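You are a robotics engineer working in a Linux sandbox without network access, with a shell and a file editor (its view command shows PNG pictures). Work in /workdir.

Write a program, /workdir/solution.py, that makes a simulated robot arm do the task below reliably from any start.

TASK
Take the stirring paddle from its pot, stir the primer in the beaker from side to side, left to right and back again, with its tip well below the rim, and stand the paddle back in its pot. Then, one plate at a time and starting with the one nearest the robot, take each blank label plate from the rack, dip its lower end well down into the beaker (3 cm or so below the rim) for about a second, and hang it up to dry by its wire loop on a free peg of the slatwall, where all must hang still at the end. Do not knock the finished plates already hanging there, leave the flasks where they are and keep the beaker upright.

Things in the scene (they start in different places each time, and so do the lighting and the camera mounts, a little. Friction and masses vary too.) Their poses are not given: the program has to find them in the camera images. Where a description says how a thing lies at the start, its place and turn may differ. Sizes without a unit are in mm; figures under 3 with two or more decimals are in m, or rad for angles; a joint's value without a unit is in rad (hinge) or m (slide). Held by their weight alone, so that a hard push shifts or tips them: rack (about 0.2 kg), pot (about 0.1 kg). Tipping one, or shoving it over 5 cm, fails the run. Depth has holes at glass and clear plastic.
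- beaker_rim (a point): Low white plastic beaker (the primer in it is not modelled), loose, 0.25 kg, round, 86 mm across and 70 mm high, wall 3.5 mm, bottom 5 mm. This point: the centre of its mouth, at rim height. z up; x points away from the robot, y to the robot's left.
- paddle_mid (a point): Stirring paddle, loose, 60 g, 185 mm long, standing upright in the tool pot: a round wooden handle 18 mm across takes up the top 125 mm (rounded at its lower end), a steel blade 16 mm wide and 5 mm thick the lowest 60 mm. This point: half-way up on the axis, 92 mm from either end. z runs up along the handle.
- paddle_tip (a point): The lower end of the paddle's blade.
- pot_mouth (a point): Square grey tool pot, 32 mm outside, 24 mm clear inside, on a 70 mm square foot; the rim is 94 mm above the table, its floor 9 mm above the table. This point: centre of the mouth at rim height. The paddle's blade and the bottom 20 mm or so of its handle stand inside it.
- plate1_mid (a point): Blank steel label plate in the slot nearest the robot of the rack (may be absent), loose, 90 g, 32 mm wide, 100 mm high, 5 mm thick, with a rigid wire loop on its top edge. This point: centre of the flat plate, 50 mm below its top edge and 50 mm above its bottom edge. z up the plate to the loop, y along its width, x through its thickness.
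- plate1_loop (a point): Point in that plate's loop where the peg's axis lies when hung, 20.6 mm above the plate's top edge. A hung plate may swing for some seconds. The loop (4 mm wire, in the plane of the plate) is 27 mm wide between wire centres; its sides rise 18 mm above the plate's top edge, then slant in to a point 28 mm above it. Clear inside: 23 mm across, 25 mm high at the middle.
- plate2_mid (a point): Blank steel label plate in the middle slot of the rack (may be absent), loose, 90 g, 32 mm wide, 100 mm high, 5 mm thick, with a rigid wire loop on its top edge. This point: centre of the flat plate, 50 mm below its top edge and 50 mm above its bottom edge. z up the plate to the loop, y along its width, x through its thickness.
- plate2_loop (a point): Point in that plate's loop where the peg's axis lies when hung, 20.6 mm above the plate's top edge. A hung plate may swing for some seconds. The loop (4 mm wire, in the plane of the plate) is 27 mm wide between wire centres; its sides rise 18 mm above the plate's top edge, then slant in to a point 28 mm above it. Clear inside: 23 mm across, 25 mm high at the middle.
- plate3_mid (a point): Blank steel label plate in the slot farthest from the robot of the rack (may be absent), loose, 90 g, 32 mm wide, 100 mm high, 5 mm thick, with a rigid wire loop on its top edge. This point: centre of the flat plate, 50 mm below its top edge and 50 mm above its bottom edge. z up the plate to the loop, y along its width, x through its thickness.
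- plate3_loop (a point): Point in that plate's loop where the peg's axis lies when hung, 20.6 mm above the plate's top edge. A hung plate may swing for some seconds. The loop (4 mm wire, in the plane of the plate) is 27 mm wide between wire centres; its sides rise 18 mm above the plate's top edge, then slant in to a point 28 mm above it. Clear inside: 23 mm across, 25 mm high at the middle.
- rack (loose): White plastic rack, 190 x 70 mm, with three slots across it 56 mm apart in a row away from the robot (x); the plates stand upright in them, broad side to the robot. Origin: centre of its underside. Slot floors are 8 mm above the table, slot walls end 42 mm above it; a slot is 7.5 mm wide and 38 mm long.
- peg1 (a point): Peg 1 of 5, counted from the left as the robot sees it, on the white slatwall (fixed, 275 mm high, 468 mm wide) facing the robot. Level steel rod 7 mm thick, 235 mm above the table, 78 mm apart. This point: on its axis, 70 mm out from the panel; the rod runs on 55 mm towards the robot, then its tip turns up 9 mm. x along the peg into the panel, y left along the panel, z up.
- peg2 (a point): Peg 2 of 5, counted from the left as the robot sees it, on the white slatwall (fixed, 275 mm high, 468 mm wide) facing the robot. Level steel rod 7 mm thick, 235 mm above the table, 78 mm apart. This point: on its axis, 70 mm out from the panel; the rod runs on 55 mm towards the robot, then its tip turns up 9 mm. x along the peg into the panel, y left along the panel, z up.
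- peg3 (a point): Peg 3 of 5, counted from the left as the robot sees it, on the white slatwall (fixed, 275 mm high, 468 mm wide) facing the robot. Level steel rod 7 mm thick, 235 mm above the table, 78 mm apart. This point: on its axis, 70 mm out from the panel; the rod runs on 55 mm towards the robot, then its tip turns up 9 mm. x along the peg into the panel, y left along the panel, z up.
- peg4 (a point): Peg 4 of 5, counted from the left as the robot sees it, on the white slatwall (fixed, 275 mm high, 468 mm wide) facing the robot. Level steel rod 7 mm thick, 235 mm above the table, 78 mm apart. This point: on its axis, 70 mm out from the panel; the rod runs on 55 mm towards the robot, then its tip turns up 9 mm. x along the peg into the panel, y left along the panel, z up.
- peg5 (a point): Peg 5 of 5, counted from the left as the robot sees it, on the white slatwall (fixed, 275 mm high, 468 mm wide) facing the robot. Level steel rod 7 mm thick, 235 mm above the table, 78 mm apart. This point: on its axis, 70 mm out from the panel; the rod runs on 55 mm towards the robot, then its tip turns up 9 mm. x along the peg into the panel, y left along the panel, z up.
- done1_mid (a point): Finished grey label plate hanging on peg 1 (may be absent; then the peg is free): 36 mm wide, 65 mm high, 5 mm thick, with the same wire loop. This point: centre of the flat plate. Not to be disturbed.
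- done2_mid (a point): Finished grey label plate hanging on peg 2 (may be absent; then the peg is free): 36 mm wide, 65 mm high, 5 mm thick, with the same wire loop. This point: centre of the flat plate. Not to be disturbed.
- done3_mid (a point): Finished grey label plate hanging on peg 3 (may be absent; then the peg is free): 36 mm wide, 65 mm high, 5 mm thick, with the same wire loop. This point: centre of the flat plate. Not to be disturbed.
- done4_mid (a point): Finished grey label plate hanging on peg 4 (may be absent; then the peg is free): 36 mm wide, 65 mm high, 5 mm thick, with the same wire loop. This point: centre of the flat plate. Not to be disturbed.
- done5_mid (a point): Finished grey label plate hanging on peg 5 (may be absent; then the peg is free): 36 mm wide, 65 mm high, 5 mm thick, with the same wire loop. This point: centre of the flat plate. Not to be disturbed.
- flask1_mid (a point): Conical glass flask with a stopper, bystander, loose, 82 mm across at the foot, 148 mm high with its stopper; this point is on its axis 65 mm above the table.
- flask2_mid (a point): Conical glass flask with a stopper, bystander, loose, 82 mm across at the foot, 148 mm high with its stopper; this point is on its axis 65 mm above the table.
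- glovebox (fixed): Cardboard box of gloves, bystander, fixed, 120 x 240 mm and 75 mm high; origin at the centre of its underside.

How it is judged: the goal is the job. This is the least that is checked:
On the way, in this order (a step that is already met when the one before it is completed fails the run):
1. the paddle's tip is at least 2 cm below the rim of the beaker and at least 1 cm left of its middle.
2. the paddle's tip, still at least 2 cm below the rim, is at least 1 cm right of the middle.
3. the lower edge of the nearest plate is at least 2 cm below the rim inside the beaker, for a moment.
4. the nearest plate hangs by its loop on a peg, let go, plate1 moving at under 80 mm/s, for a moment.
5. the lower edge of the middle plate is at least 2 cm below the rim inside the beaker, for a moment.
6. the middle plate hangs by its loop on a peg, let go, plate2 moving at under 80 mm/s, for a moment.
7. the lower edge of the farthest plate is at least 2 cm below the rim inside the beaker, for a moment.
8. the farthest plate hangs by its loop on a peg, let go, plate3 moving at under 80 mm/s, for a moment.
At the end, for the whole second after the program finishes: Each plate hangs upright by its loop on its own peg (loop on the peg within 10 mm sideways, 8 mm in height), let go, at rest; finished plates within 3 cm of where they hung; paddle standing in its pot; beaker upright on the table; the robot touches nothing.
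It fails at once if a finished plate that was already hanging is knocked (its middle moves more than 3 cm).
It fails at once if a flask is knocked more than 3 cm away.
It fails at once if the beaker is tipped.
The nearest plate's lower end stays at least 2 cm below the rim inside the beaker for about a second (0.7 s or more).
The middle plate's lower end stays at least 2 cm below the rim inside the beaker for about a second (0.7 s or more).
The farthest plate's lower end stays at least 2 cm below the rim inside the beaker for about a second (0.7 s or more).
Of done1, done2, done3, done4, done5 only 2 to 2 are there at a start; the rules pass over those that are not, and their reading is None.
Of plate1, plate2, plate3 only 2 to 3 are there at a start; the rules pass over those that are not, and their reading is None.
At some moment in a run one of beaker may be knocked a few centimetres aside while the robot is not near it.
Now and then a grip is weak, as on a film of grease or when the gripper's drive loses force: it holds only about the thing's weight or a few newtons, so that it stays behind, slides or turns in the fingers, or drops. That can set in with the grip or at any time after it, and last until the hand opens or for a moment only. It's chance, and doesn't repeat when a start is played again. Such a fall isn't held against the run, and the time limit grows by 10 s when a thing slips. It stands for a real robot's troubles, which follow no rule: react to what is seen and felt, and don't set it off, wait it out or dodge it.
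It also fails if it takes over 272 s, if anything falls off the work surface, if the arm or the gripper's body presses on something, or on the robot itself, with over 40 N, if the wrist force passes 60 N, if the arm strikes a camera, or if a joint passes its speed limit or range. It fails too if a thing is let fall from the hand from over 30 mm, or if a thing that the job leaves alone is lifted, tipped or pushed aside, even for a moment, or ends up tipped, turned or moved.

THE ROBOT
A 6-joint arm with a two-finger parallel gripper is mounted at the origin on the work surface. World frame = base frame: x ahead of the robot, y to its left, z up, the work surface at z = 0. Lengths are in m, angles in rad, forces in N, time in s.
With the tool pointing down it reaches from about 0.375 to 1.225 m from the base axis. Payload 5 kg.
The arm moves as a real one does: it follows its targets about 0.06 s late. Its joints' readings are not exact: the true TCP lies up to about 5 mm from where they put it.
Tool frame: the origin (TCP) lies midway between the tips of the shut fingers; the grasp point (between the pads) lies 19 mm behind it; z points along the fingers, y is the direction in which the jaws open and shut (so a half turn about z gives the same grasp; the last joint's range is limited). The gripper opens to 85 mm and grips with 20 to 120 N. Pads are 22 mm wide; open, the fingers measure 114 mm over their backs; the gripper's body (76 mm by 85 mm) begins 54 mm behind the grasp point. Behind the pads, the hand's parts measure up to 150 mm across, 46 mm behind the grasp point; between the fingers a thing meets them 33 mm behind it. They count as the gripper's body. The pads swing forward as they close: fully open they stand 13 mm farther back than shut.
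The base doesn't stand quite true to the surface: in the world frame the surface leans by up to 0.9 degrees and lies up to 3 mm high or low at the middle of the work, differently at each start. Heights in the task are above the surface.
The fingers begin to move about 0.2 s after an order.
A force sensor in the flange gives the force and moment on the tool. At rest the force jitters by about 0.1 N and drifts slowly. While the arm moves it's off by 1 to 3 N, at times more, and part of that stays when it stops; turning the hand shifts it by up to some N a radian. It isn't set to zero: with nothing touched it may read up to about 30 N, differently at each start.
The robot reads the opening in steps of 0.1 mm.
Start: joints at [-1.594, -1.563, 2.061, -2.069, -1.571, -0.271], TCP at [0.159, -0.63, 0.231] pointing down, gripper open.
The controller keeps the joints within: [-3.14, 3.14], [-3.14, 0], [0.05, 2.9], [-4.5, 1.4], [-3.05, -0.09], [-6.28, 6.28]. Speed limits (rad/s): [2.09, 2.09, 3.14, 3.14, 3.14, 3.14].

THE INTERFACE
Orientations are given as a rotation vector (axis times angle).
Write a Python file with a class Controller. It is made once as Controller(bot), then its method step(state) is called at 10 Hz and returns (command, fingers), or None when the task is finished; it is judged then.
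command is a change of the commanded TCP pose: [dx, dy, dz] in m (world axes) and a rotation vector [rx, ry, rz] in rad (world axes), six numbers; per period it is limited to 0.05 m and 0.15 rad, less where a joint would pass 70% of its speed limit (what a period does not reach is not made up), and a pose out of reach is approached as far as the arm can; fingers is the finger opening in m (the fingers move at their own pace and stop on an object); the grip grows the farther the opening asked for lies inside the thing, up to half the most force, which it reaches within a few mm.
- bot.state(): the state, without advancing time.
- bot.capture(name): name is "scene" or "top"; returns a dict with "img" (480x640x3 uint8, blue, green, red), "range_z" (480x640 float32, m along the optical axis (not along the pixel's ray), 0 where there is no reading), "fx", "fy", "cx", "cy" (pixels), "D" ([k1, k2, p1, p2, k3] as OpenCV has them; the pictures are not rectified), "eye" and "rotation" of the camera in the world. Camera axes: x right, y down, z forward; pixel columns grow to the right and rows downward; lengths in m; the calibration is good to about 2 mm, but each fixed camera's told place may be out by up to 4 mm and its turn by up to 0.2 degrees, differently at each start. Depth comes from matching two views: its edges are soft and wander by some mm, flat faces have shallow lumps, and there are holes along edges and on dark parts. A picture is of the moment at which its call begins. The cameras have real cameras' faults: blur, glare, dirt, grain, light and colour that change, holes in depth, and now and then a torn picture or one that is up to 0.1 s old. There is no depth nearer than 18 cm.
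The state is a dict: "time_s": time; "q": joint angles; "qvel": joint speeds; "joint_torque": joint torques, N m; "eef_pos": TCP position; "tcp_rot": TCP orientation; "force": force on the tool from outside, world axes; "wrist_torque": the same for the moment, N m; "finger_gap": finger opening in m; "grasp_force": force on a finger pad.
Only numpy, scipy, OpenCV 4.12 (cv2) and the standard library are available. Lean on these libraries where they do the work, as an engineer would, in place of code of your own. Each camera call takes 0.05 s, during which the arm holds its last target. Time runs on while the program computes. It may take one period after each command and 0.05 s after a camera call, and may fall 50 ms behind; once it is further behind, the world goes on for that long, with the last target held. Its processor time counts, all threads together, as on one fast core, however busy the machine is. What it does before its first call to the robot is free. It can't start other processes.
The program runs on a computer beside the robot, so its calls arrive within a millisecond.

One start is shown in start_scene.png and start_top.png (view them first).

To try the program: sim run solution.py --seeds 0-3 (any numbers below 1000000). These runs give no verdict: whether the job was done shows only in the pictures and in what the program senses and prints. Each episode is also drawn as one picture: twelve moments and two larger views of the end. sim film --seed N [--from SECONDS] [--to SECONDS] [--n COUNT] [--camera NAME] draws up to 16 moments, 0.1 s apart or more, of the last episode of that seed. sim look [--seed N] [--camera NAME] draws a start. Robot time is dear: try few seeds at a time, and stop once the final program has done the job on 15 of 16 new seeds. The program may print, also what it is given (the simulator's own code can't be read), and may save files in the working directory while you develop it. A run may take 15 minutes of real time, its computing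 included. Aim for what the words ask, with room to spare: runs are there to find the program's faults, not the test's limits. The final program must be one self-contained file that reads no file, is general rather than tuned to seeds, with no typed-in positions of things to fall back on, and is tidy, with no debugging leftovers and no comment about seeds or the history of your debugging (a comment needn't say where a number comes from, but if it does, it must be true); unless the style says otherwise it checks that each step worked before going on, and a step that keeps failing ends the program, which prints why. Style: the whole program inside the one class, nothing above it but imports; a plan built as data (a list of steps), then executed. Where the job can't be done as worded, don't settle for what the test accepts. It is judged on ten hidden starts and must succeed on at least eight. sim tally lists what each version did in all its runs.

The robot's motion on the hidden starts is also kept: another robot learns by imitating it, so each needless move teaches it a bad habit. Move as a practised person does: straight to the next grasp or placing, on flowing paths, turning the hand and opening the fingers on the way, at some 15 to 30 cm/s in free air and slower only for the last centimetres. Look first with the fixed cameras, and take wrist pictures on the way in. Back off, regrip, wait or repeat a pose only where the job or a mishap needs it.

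View /workdir/start_scene.png

View /workdir/start_top.png

```bash
cd /workdir; ls -la; sim --help; sim run --help; sim film --help; sim look --help; nproc; python3 -c "import numpy,scipy,cv2;print(numpy.__version__,scipy.__version__,cv2.__version__)"; pip list 2>/dev/null
```

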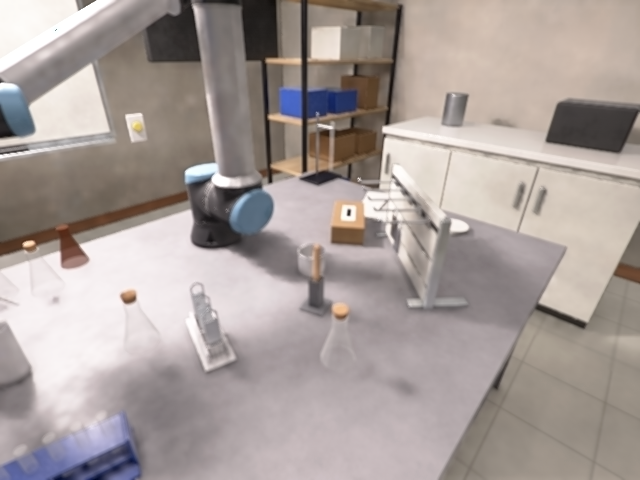

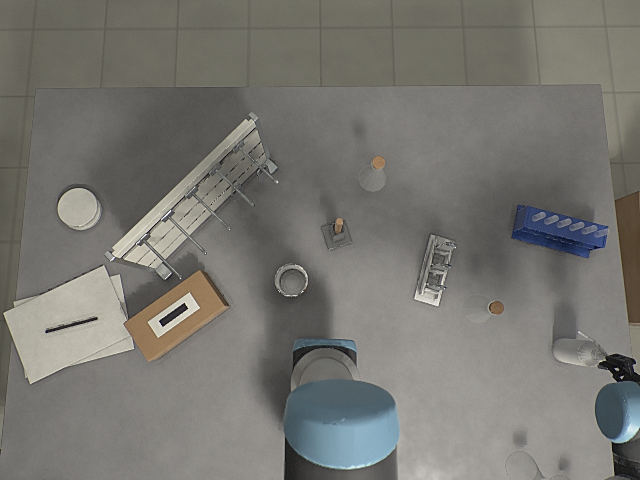

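```text
total 688
drwxr-xr-x  3 agent agent   4096 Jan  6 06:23 .
drwxr-xr-x 23 root  root    4096 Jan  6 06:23 ..
drwxr-xr-x  2 agent agent   4096 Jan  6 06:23 pics
-rw-r--r--  1 agent agent 286937 Jan  1  1970 start_scene.png
-rw-r--r--  1 agent agent 400145 Jan  1  1970 start_top.png
usage: sim [-h] {run,look,film,tally} ...

positional arguments:
  {run,look,film,tally}

options:
  -h, --help            show this help message and exit
usage: sim run [-h] [--seeds SEEDS] [--film] program

positional arguments:
  program

options:
  -h, --help     show this help message and exit
  --seeds SEEDS
  --film
usage: sim film [-h] [--seed SEED] [--from START] [--to STOP] [--n N]
                [--camera CAMERA]

options:
  -h, --help       show this help message and exit
  --seed SEED
  --from START
  --to STOP
  --n N
  --camera CAMERA
usage: sim look [-h] [--seed SEED] [--camera CAMERA]

options:
  -h, --help       show this help message and exit
  --seed SEED
  --camera CAMERA
4
2.3.5 1.16.1 4.12.0
```

```bash
cd /workdir; mkdir -p dev data; cat > dev/cap.py <<'E'
import numpy as np, pickle, os, time
class Controller:
    def __init__(s, bot):
        s.bot=bot
        d={'state':bot.state(),'top':[], 'scene':[]}
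        for i in range(4):
            for n in ('top','scene'):
                d[n].append(bot.capture(n))
        k=len([f for f in os.listdir('/workdir/data') if f.startswith('s')])
        pickle.dump(d,open('/workdir/data/s%d.pkl'%k,'wb'))
        print(k,d['state'])
        for n in ('top','scene'):
            print(n,{a:b for a,b in d[n][0].items() if a not in('img','range_z')})
    def step(s,st):
        return None
E
sim run dev/cap.py --seeds 0-1; ls data pics
```

```text
seed 0: ran (1.7 s)
  peaks (forces smoothed over 0.04 s; joint_speed as a share of its limit): {'wrist_N': 0.04, 'joint_speed': 0.0}
  printed:
    1 {'time_s': 0.0, 'q': array([-1.59400289, -1.56330145,  2.06120563, -2.06879905, -1.57079969,
           -0.27100768]), 'qvel': array([ 2.33684007e-04, -2.04609768e-04, -1.05904575e-03,  2.20559486e-04,
           -1.08775085e-03,  2.62567967e-05]), 'joint_torque': array([-2.29850230e-01, -4.18093475e+01, -4.15197430e+01, -4.14107951e+00,
           -4.41407339e-04,  8.45374562e-03]), 'eef_pos': array([ 0.15941932, -0.63016409,  0.23134344]), 'tcp_rot': array([ 2.47888235e+00, -1.92982820e+00,  8.79864830e-05]), 'force': array([  5.25292491,   9.73289747, -16.27943237]), 'wrist_torque': array([ 0.33432557, -0.02213156,  0.09535553]), 'grasp_force': 0.0, 'finger_gap': 0.085422}
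    top {'fx': 463.58, 'fy': 463.58, 'cx': 319.5, 'cy': 239.5, 'D': array([-0.,  0.,  0.,  0.,  0.]), 'eye': array([ 0.30351358, -0.0184463 ,  1.27503736]), 'rotation': array([-2.10807016,  2.1218288 , -0.20330868])}
    scene {'fx': 348.66666666666663, 'fy': 348.66666666666663, 'cx': 319.8333333333333, 'cy': 239.83333333333334, 'D': array([0., 0., 0., 0., 0.]), 'eye': array([ 1.02696651, -0.62217955,  0.65561935]), 'rotation': array([-2.03060475, -0.73274115,  0.39576373])}
seed 1: ran (1.7 s)
  peaks (forces smoothed over 0.04 s; joint_speed as a share of its limit): {'wrist_N': 0.04, 'joint_speed': 0.0}
  printed:
    0 {'time_s': 0.0, 'q': array([-1.59399944, -1.56329816,  2.06120056, -2.06880234, -1.57079878,
           -0.27099806]), 'qvel': array([ 7.57697705e-05,  1.80627721e-04, -5.08907278e-04,  1.20493329e-04,
            1.49119369e-03,  5.83390995e-04]), 'joint_torque': array([ 6.03579341e-01, -4.25346593e+01, -4.12950646e+01, -4.11805864e+00,
            4.76991505e-02,  1.97059929e-02]), 'eef_pos': array([ 0.15942167, -0.63016751,  0.23134493]), 'tcp_rot': array([ 2.47887361e+00, -1.92983367e+00,  9.38687180e-05]), 'force': array([ 1.34903984, -9.53762907, -4.20485917]), 'wrist_torque': array([ 0.02684576, -0.00583854,  0.0323771 ]), 'grasp_force': 0.0, 'finger_gap': 0.085422}
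    top {'fx': 463.58, 'fy': 463.58, 'cx': 319.5, 'cy': 239.5, 'D': array([-0.,  0.,  0.,  0.,  0.]), 'eye': array([0.30425972, 0.00308285, 1.29772786]), 'rotation': array([-2.0736293 ,  2.16284408, -0.20260761])}
    scene {'fx': 348.66666666666663, 'fy': 348.66666666666663, 'cx': 319.8333333333333, 'cy': 239.83333333333334, 'D': array([0., 0., 0., 0., 0.]), 'eye': array([ 1.03639857, -0.63817433,  0.61582908]), 'rotation': array([-1.9962988 , -0.6952156 ,  0.40844622])}
2 run
data:
s0.pkl
s1.pkl

pics:
```

```bash
cd /workdir; mv data/s0.pkl data/a1.pkl; mv data/s1.pkl data/a0.pkl; cat > dev/view.py <<'E'
import pickle,sys,numpy as np,cv2
from scipy.spatial.transform import Rotation as R
def cloud(c):
    v,u=np.mgrid[:480,:640]; z=c['range_z']
    P=np.dstack([(u-c['cx'])/c['fx']*z,(v-c['cy'])/c['fy']*z,z])
    W=P@R.from_rotvec(c['rotation']).as_matrix().T+c['eye']; W[z==0]=np.nan
    return W
if __name__=='__main__':
    d=pickle.load(open(sys.argv[1],'rb'))
    for n,box in (('top',(80,500,90,340)),('scene',(130,550,130,380))):
        c=d[n][0]; W=cloud(c)
        h=cv2.applyColorMap(np.clip(np.nan_to_num(W[...,2]+.02)/.32*255,0,255).astype('u1'),cv2.COLORMAP_TURBO); h[np.isnan(W[...,2])]=0
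        x0,x1,y0,y1=box
        o=np.vstack([cv2.resize(a[y0:y1,x0:x1],None,fx=3,fy=3,interpolation=i) for a,i in((c['img'],cv2.INTER_CUBIC),(h,cv2.INTER_NEAREST))])
        cv2.imwrite('/workdir/pics/v_%s.png'%n,o)
E
python3 dev/view.py data/a0.pkl
```

View /workdir/pics/v_top.png

View /workdir/pics/v_scene.png

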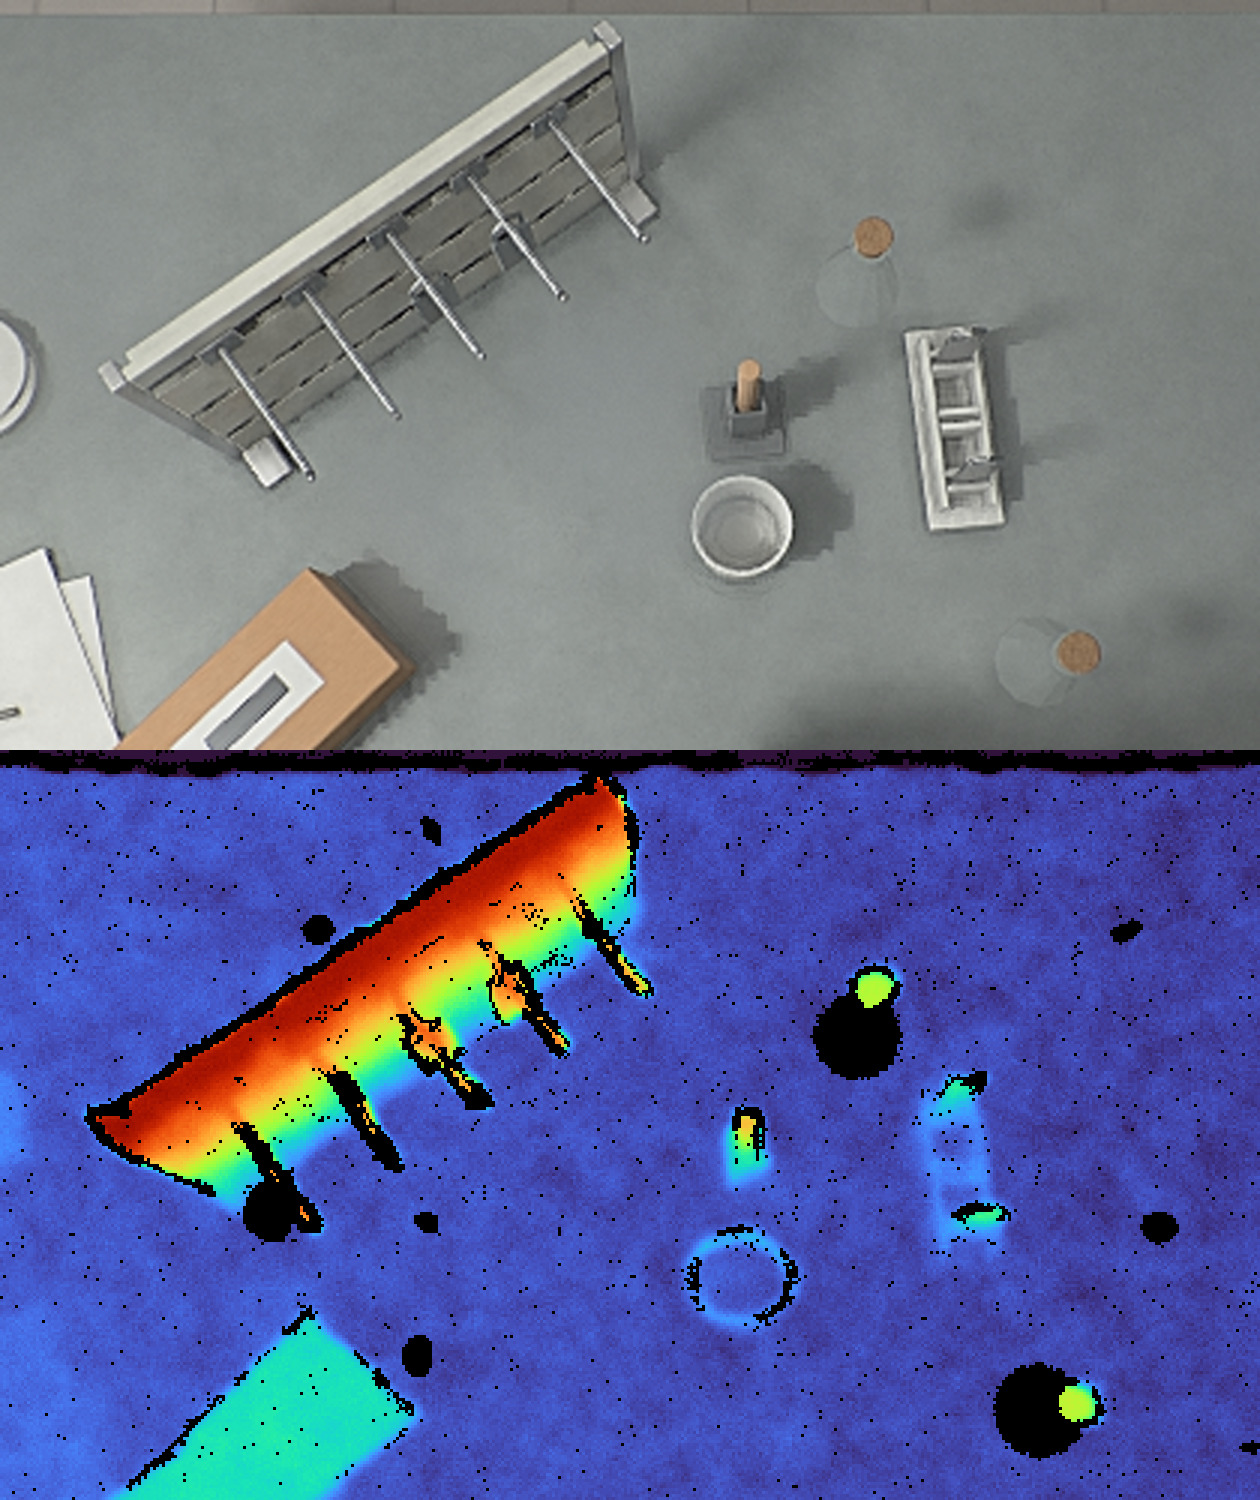

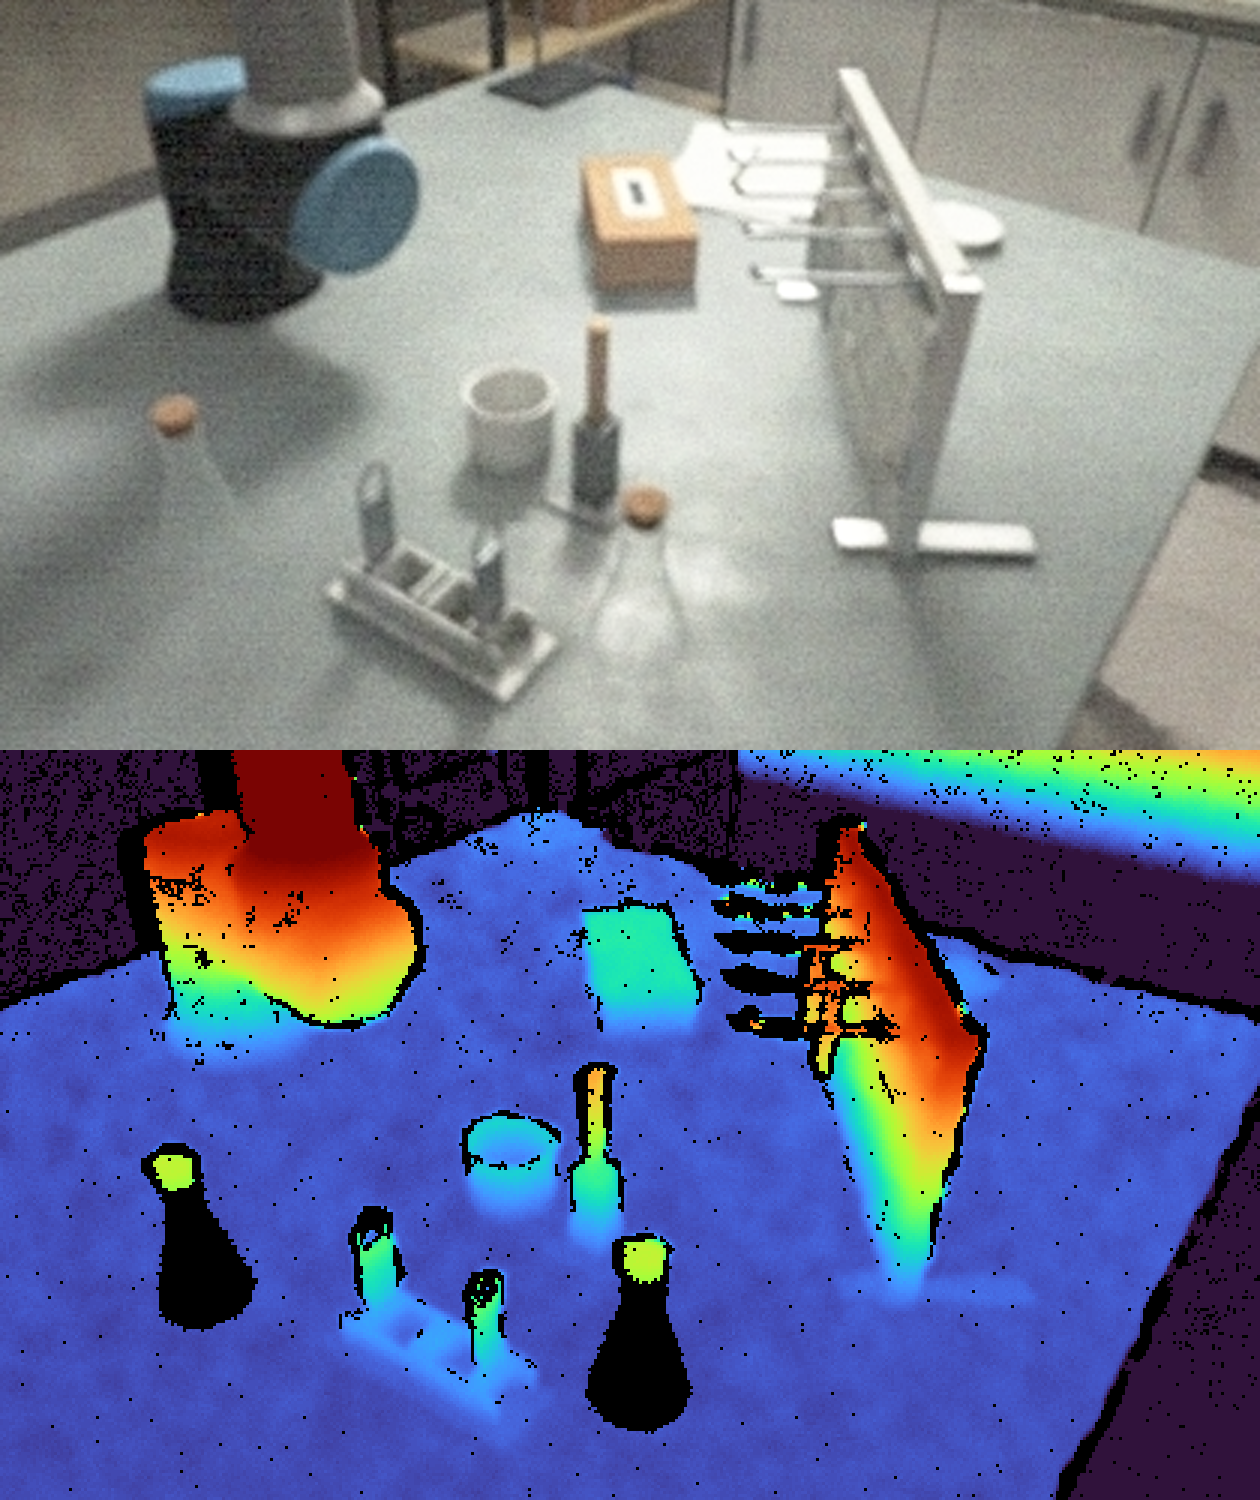

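```bash
cd /workdir; cat > dev/cap.py <<'E'
import numpy as np, pickle, os, time
class Controller:
    def __init__(s, bot):
        d={'state':bot.state(),'top':[], 'scene':[]}
        for i in range(4):
            for n in ('top','scene'):
                d[n].append(bot.capture(n))
        k='%d'%(abs(d['top'][0]['eye'][2])*1e8)
        pickle.dump(d,open('/workdir/data/t%s.pkl'%k,'wb'))
        print('KEY',k)
    def step(s,st):
        return None
E
sim run dev/cap.py --seeds 2-15 > out.txt; python3 - <<'E'
import re,os
t=open('/workdir/out.txt').read()
for s,k in re.findall(r'seed (\d+):.*?KEY (\d+)',t,re.S): os.rename(f'/workdir/data/t{k}.pkl',f'/workdir/data/a{s}.pkl')
import pickle,cv2,numpy as np
for n,box in (('top',(60,560,60,380)),('scene',(100,600,110,430))):
    x0,x1,y0,y1=box
    ims=[pickle.load(open(f'/workdir/data/a{s}.pkl','rb'))[n][0]['img'][y0:y1,x0:x1] for s in range(16)]
    cv2.imwrite(f'/workdir/pics/m_{n}.png',np.vstack([np.hstack(ims[i:i+4]) for i in range(0,16,4)]))
E
```

View /workdir/pics/m_top.png

View /workdir/pics/m_scene.png

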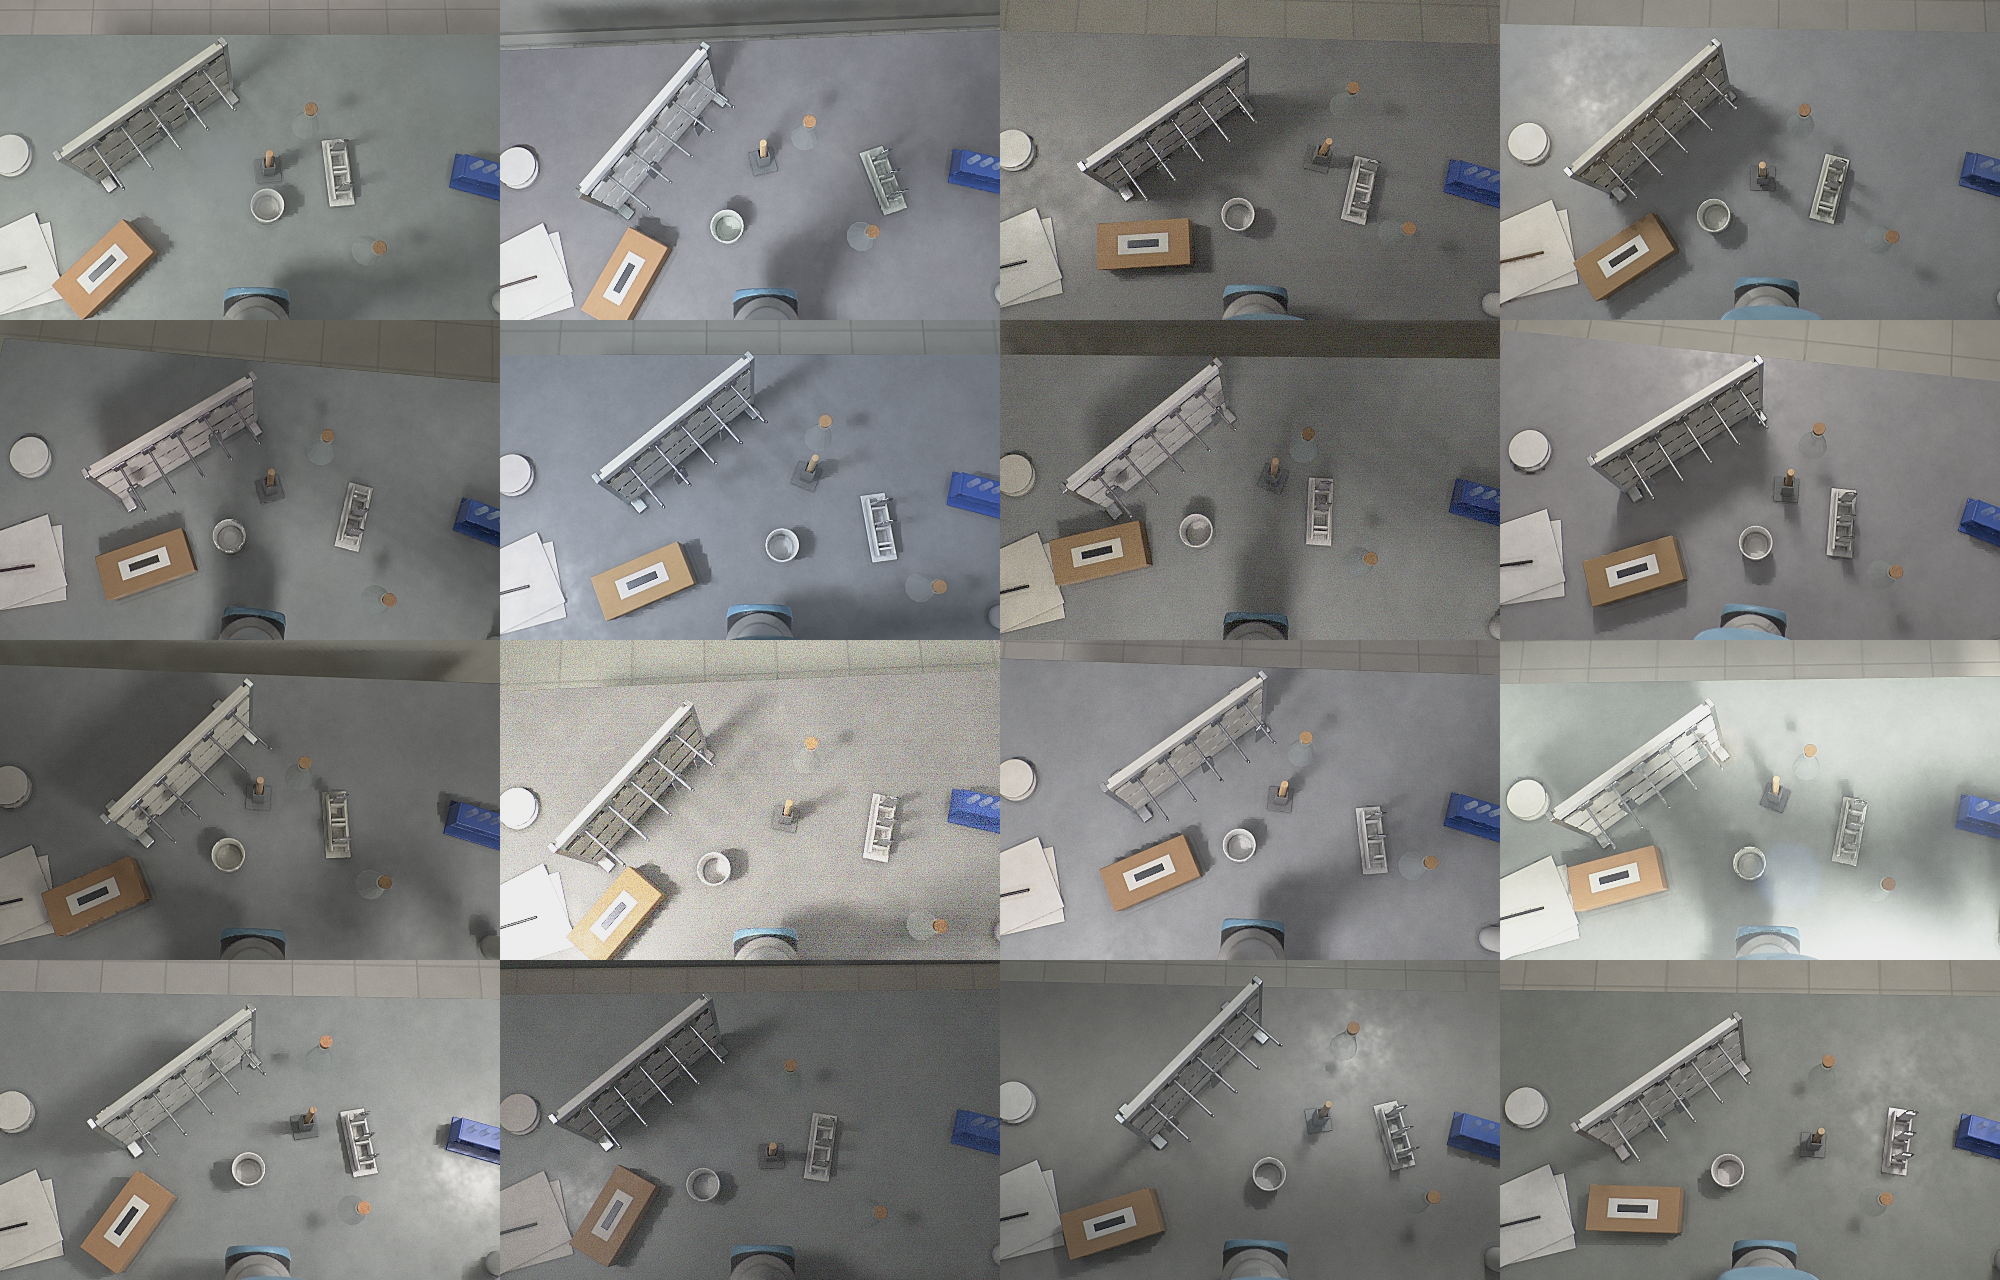

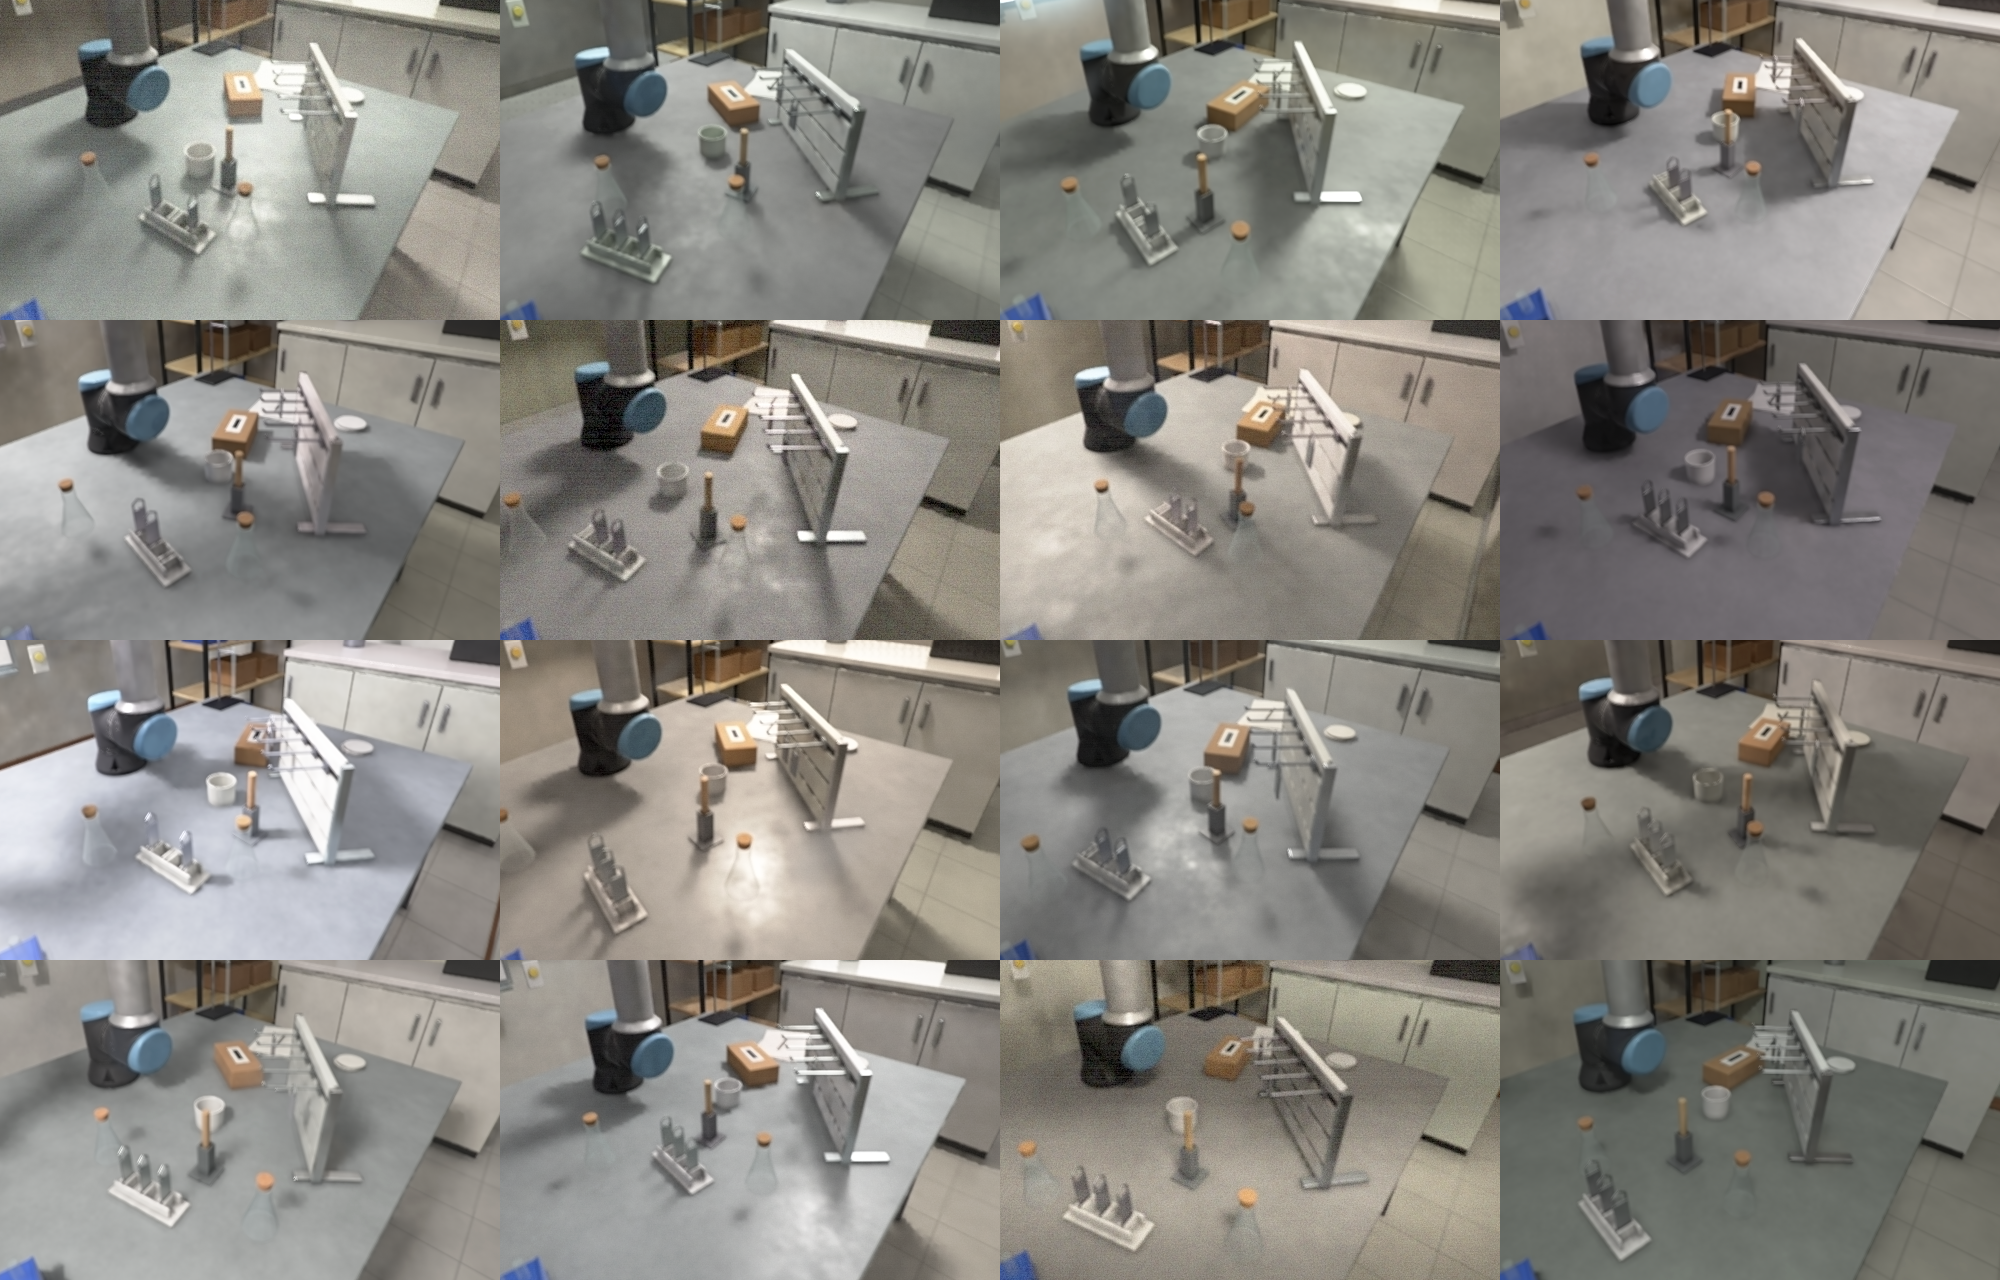

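```bash
cd /workdir; cat > dev/an1.py <<'E'
import pickle,numpy as np,cv2,sys
sys.path.insert(0,'dev')
from view import cloud
from scipy.spatial.transform import Rotation as R
np.set_printoptions(precision=4,suppress=True,linewidth=200)
def fk(q):
    d=[.1807,0,0,.17415,.11985,.11655];a=[0,-.6127,-.57155,0,0,0];al=[np.pi/2,0,0,np.pi/2,-np.pi/2,0]
    T=np.diag([-1.,-1,1,1])
    for i in range(6):
        c,s,ca,sa=np.cos(q[i]),np.sin(q[i]),np.cos(al[i]),np.sin(al[i])
        T=T@np.array([[c,-s*ca,s*sa,a[i]*c],[s,c*ca,-c*sa,a[i]*s],[0,sa,ca,d[i]],[0,0,0,1]])
    return T
for s in range(16):
    d=pickle.load(open(f'data/a{s}.pkl','rb'))
    if s==0: print(fk(d['state']['q']),d['state']['eef_pos'],R.from_rotvec(d['state']['tcp_rot']).as_matrix())
    out=[]
    for n in('top','scene'):
      for k in (0,1):
        W=cloud(d[n][k]).reshape(-1,3); W=W[(abs(W[:,2])<.025)&(abs(W[:,0]-.6)<.3)&(abs(W[:,1])<.5)]
        m=np.ones(len(W),bool);A=np.c_[W[:,0]-.6,W[:,1],np.ones(len(W))]
        for i in range(5):
            p=np.linalg.lstsq(A[m],W[m,2],rcond=None)[0]; r=W[:,2]-A@p; m=abs(r)<2.5*r[m].std()
        out+=[*(p*1000),r[m].std()*1000]
      a,b=d[n][0]['range_z'],d[n][1]['range_z'];mm=(a>0)&(b>0)&(a<1.4)
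      out.append(np.median(abs(a-b)[mm])*1480)
    print(s,np.round(out,1), d['top'][0]['D'],d['scene'][0]['D'])
E
python3 dev/an1.py
```

```text
[[-0.9695 -0.2453 -0.      0.1596]
 [-0.2453  0.9695 -0.0001 -0.6305]
 [ 0.     -0.0001 -1.      0.4039]
 [ 0.      0.      0.      1.    ]] [ 0.1594 -0.6302  0.2313] [[ 0.2453 -0.9695 -0.    ]
 [-0.9695 -0.2453 -0.0001]
 [ 0.0001  0.     -1.    ]]
0 [-2.6  9.7  5.6  3.6 -2.1 10.2  5.9  3.5  4.4 -4.8 11.2  9.4  1.9 -5.1 10.9  9.3  1.9  3. ] [-0.  0.  0.  0.  0.] [0. 0. 0. 0. 0.]
1 [-14.9   2.7  -0.1   3.8 -15.1   2.5  -0.2   3.8   4.5 -12.5   1.5   1.2   1.9 -11.7   1.3   1.2   1.9   3. ] [-0.  0.  0.  0.  0.] [0. 0. 0. 0. 0.]
2 [ 3.9 10.2  1.8  3.7  5.  10.1  1.8  3.7  4.4  2.6 14.4 -0.6  1.9  2.6 14.6 -0.6  1.9  3. ] [-0.  0.  0.  0.  0.] [0. 0. 0. 0. 0.]
3 [13.1  3.  -0.3  3.6 12.8  2.6 -0.4  3.6  4.5 16.5  3.8 -3.7  1.9 15.9  3.3 -3.6  2.   3. ] [-0.  0.  0.  0.  0.] [0. 0. 0. 0. 0.]
4 [-11.5  -3.3   4.5   3.8 -11.4  -3.    4.6   3.7   4.5 -11.1  -1.3   0.8   1.9 -11.3  -0.8   1.    1.9   3. ] [-0.  0.  0.  0.  0.] [0. 0. 0. 0. 0.]
5 [-2.3 13.4 -8.5  3.7 -0.7 13.5 -8.4  3.6  4.5 -2.4 12.1 -0.4  1.9 -2.8 12.3 -0.4  1.9  3. ] [-0.  0.  0.  0.  0.] [0. 0. 0. 0. 0.]
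6 [ -9.3  -0.   -0.5   3.6 -10.2   0.7  -0.5   3.6   4.5 -10.    2.2  -4.4   1.9  -9.6   2.7  -4.1   1.8   3.2] [-0.  0.  0.  0.  0.] [0. 0. 0. 0. 0.]
7 [ 6.7 12.5  5.6  3.7  7.2 12.2  5.7  3.6  4.4  4.8 13.3  2.4  1.9  4.3 13.4  2.5  1.9  3. ] [-0.  0.  0.  0.  0.] [0. 0. 0. 0. 0.]
8 [-6.6  0.1  1.1  3.6 -6.7  0.   1.1  3.7  4.5 -4.2 -2.5 -4.   1.9 -4.  -3.3 -4.3  1.9  3.1] [-0.  0.  0.  0.  0.] [0. 0. 0. 0. 0.]
9 [-8.9 -5.9 -0.5  3.7 -9.7 -5.7 -0.5  3.7  4.6 -8.8 -2.6  1.1  1.9 -9.2 -2.4  1.2  1.9  3. ] [-0.  0.  0.  0.  0.] [0. 0. 0. 0. 0.]
10 [-11.2   7.8  -3.2   3.7 -11.7   7.8  -3.2   3.7   4.6  -8.2   6.7   3.3   1.9  -8.6   6.4   3.1   1.8   3. ] [-0.  0.  0.  0.  0.] [0. 0. 0. 0. 0.]
11 [ 2.5 -5.7  0.2  3.8  2.1 -6.1  0.1  3.6  4.7  3.2 -5.9 -1.   1.9  3.7 -5.4 -0.9  1.9  3. ] [-0.  0.  0.  0.  0.] [0. 0. 0. 0. 0.]
12 [11.  -5.3 -0.7  3.6 11.1 -4.2 -0.6  3.7  4.5 12.3 -8.7 -2.6  2.  12.2 -9.2 -2.7  1.9  3. ] [-0.  0.  0.  0.  0.] [0. 0. 0. 0. 0.]
13 [-8.1  4.6  5.7  3.6 -7.4  4.   5.8  3.6  4.5 -6.1  2.7 -1.1  1.9 -6.4  3.2 -0.9  1.9  3. ] [-0.  0.  0.  0.  0.] [0. 0. 0. 0. 0.]
14 [ 5.7 -7.3  5.3  3.7  6.5 -6.1  5.1  3.7  4.5  8.1 -2.7 -0.7  1.9  7.7 -2.9 -0.8  1.9  3.1] [-0.  0.  0.  0.  0.] [0. 0. 0. 0. 0.]
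15 [ 0.8 13.2 -5.1  3.8  0.3 13.1 -5.3  3.8  4.5  2.9 13.8 -2.4  1.9  3.1 14.6 -2.3  1.9  3. ] [-0.  0.  0.  0.  0.] [0. 0. 0. 0. 0.]
```

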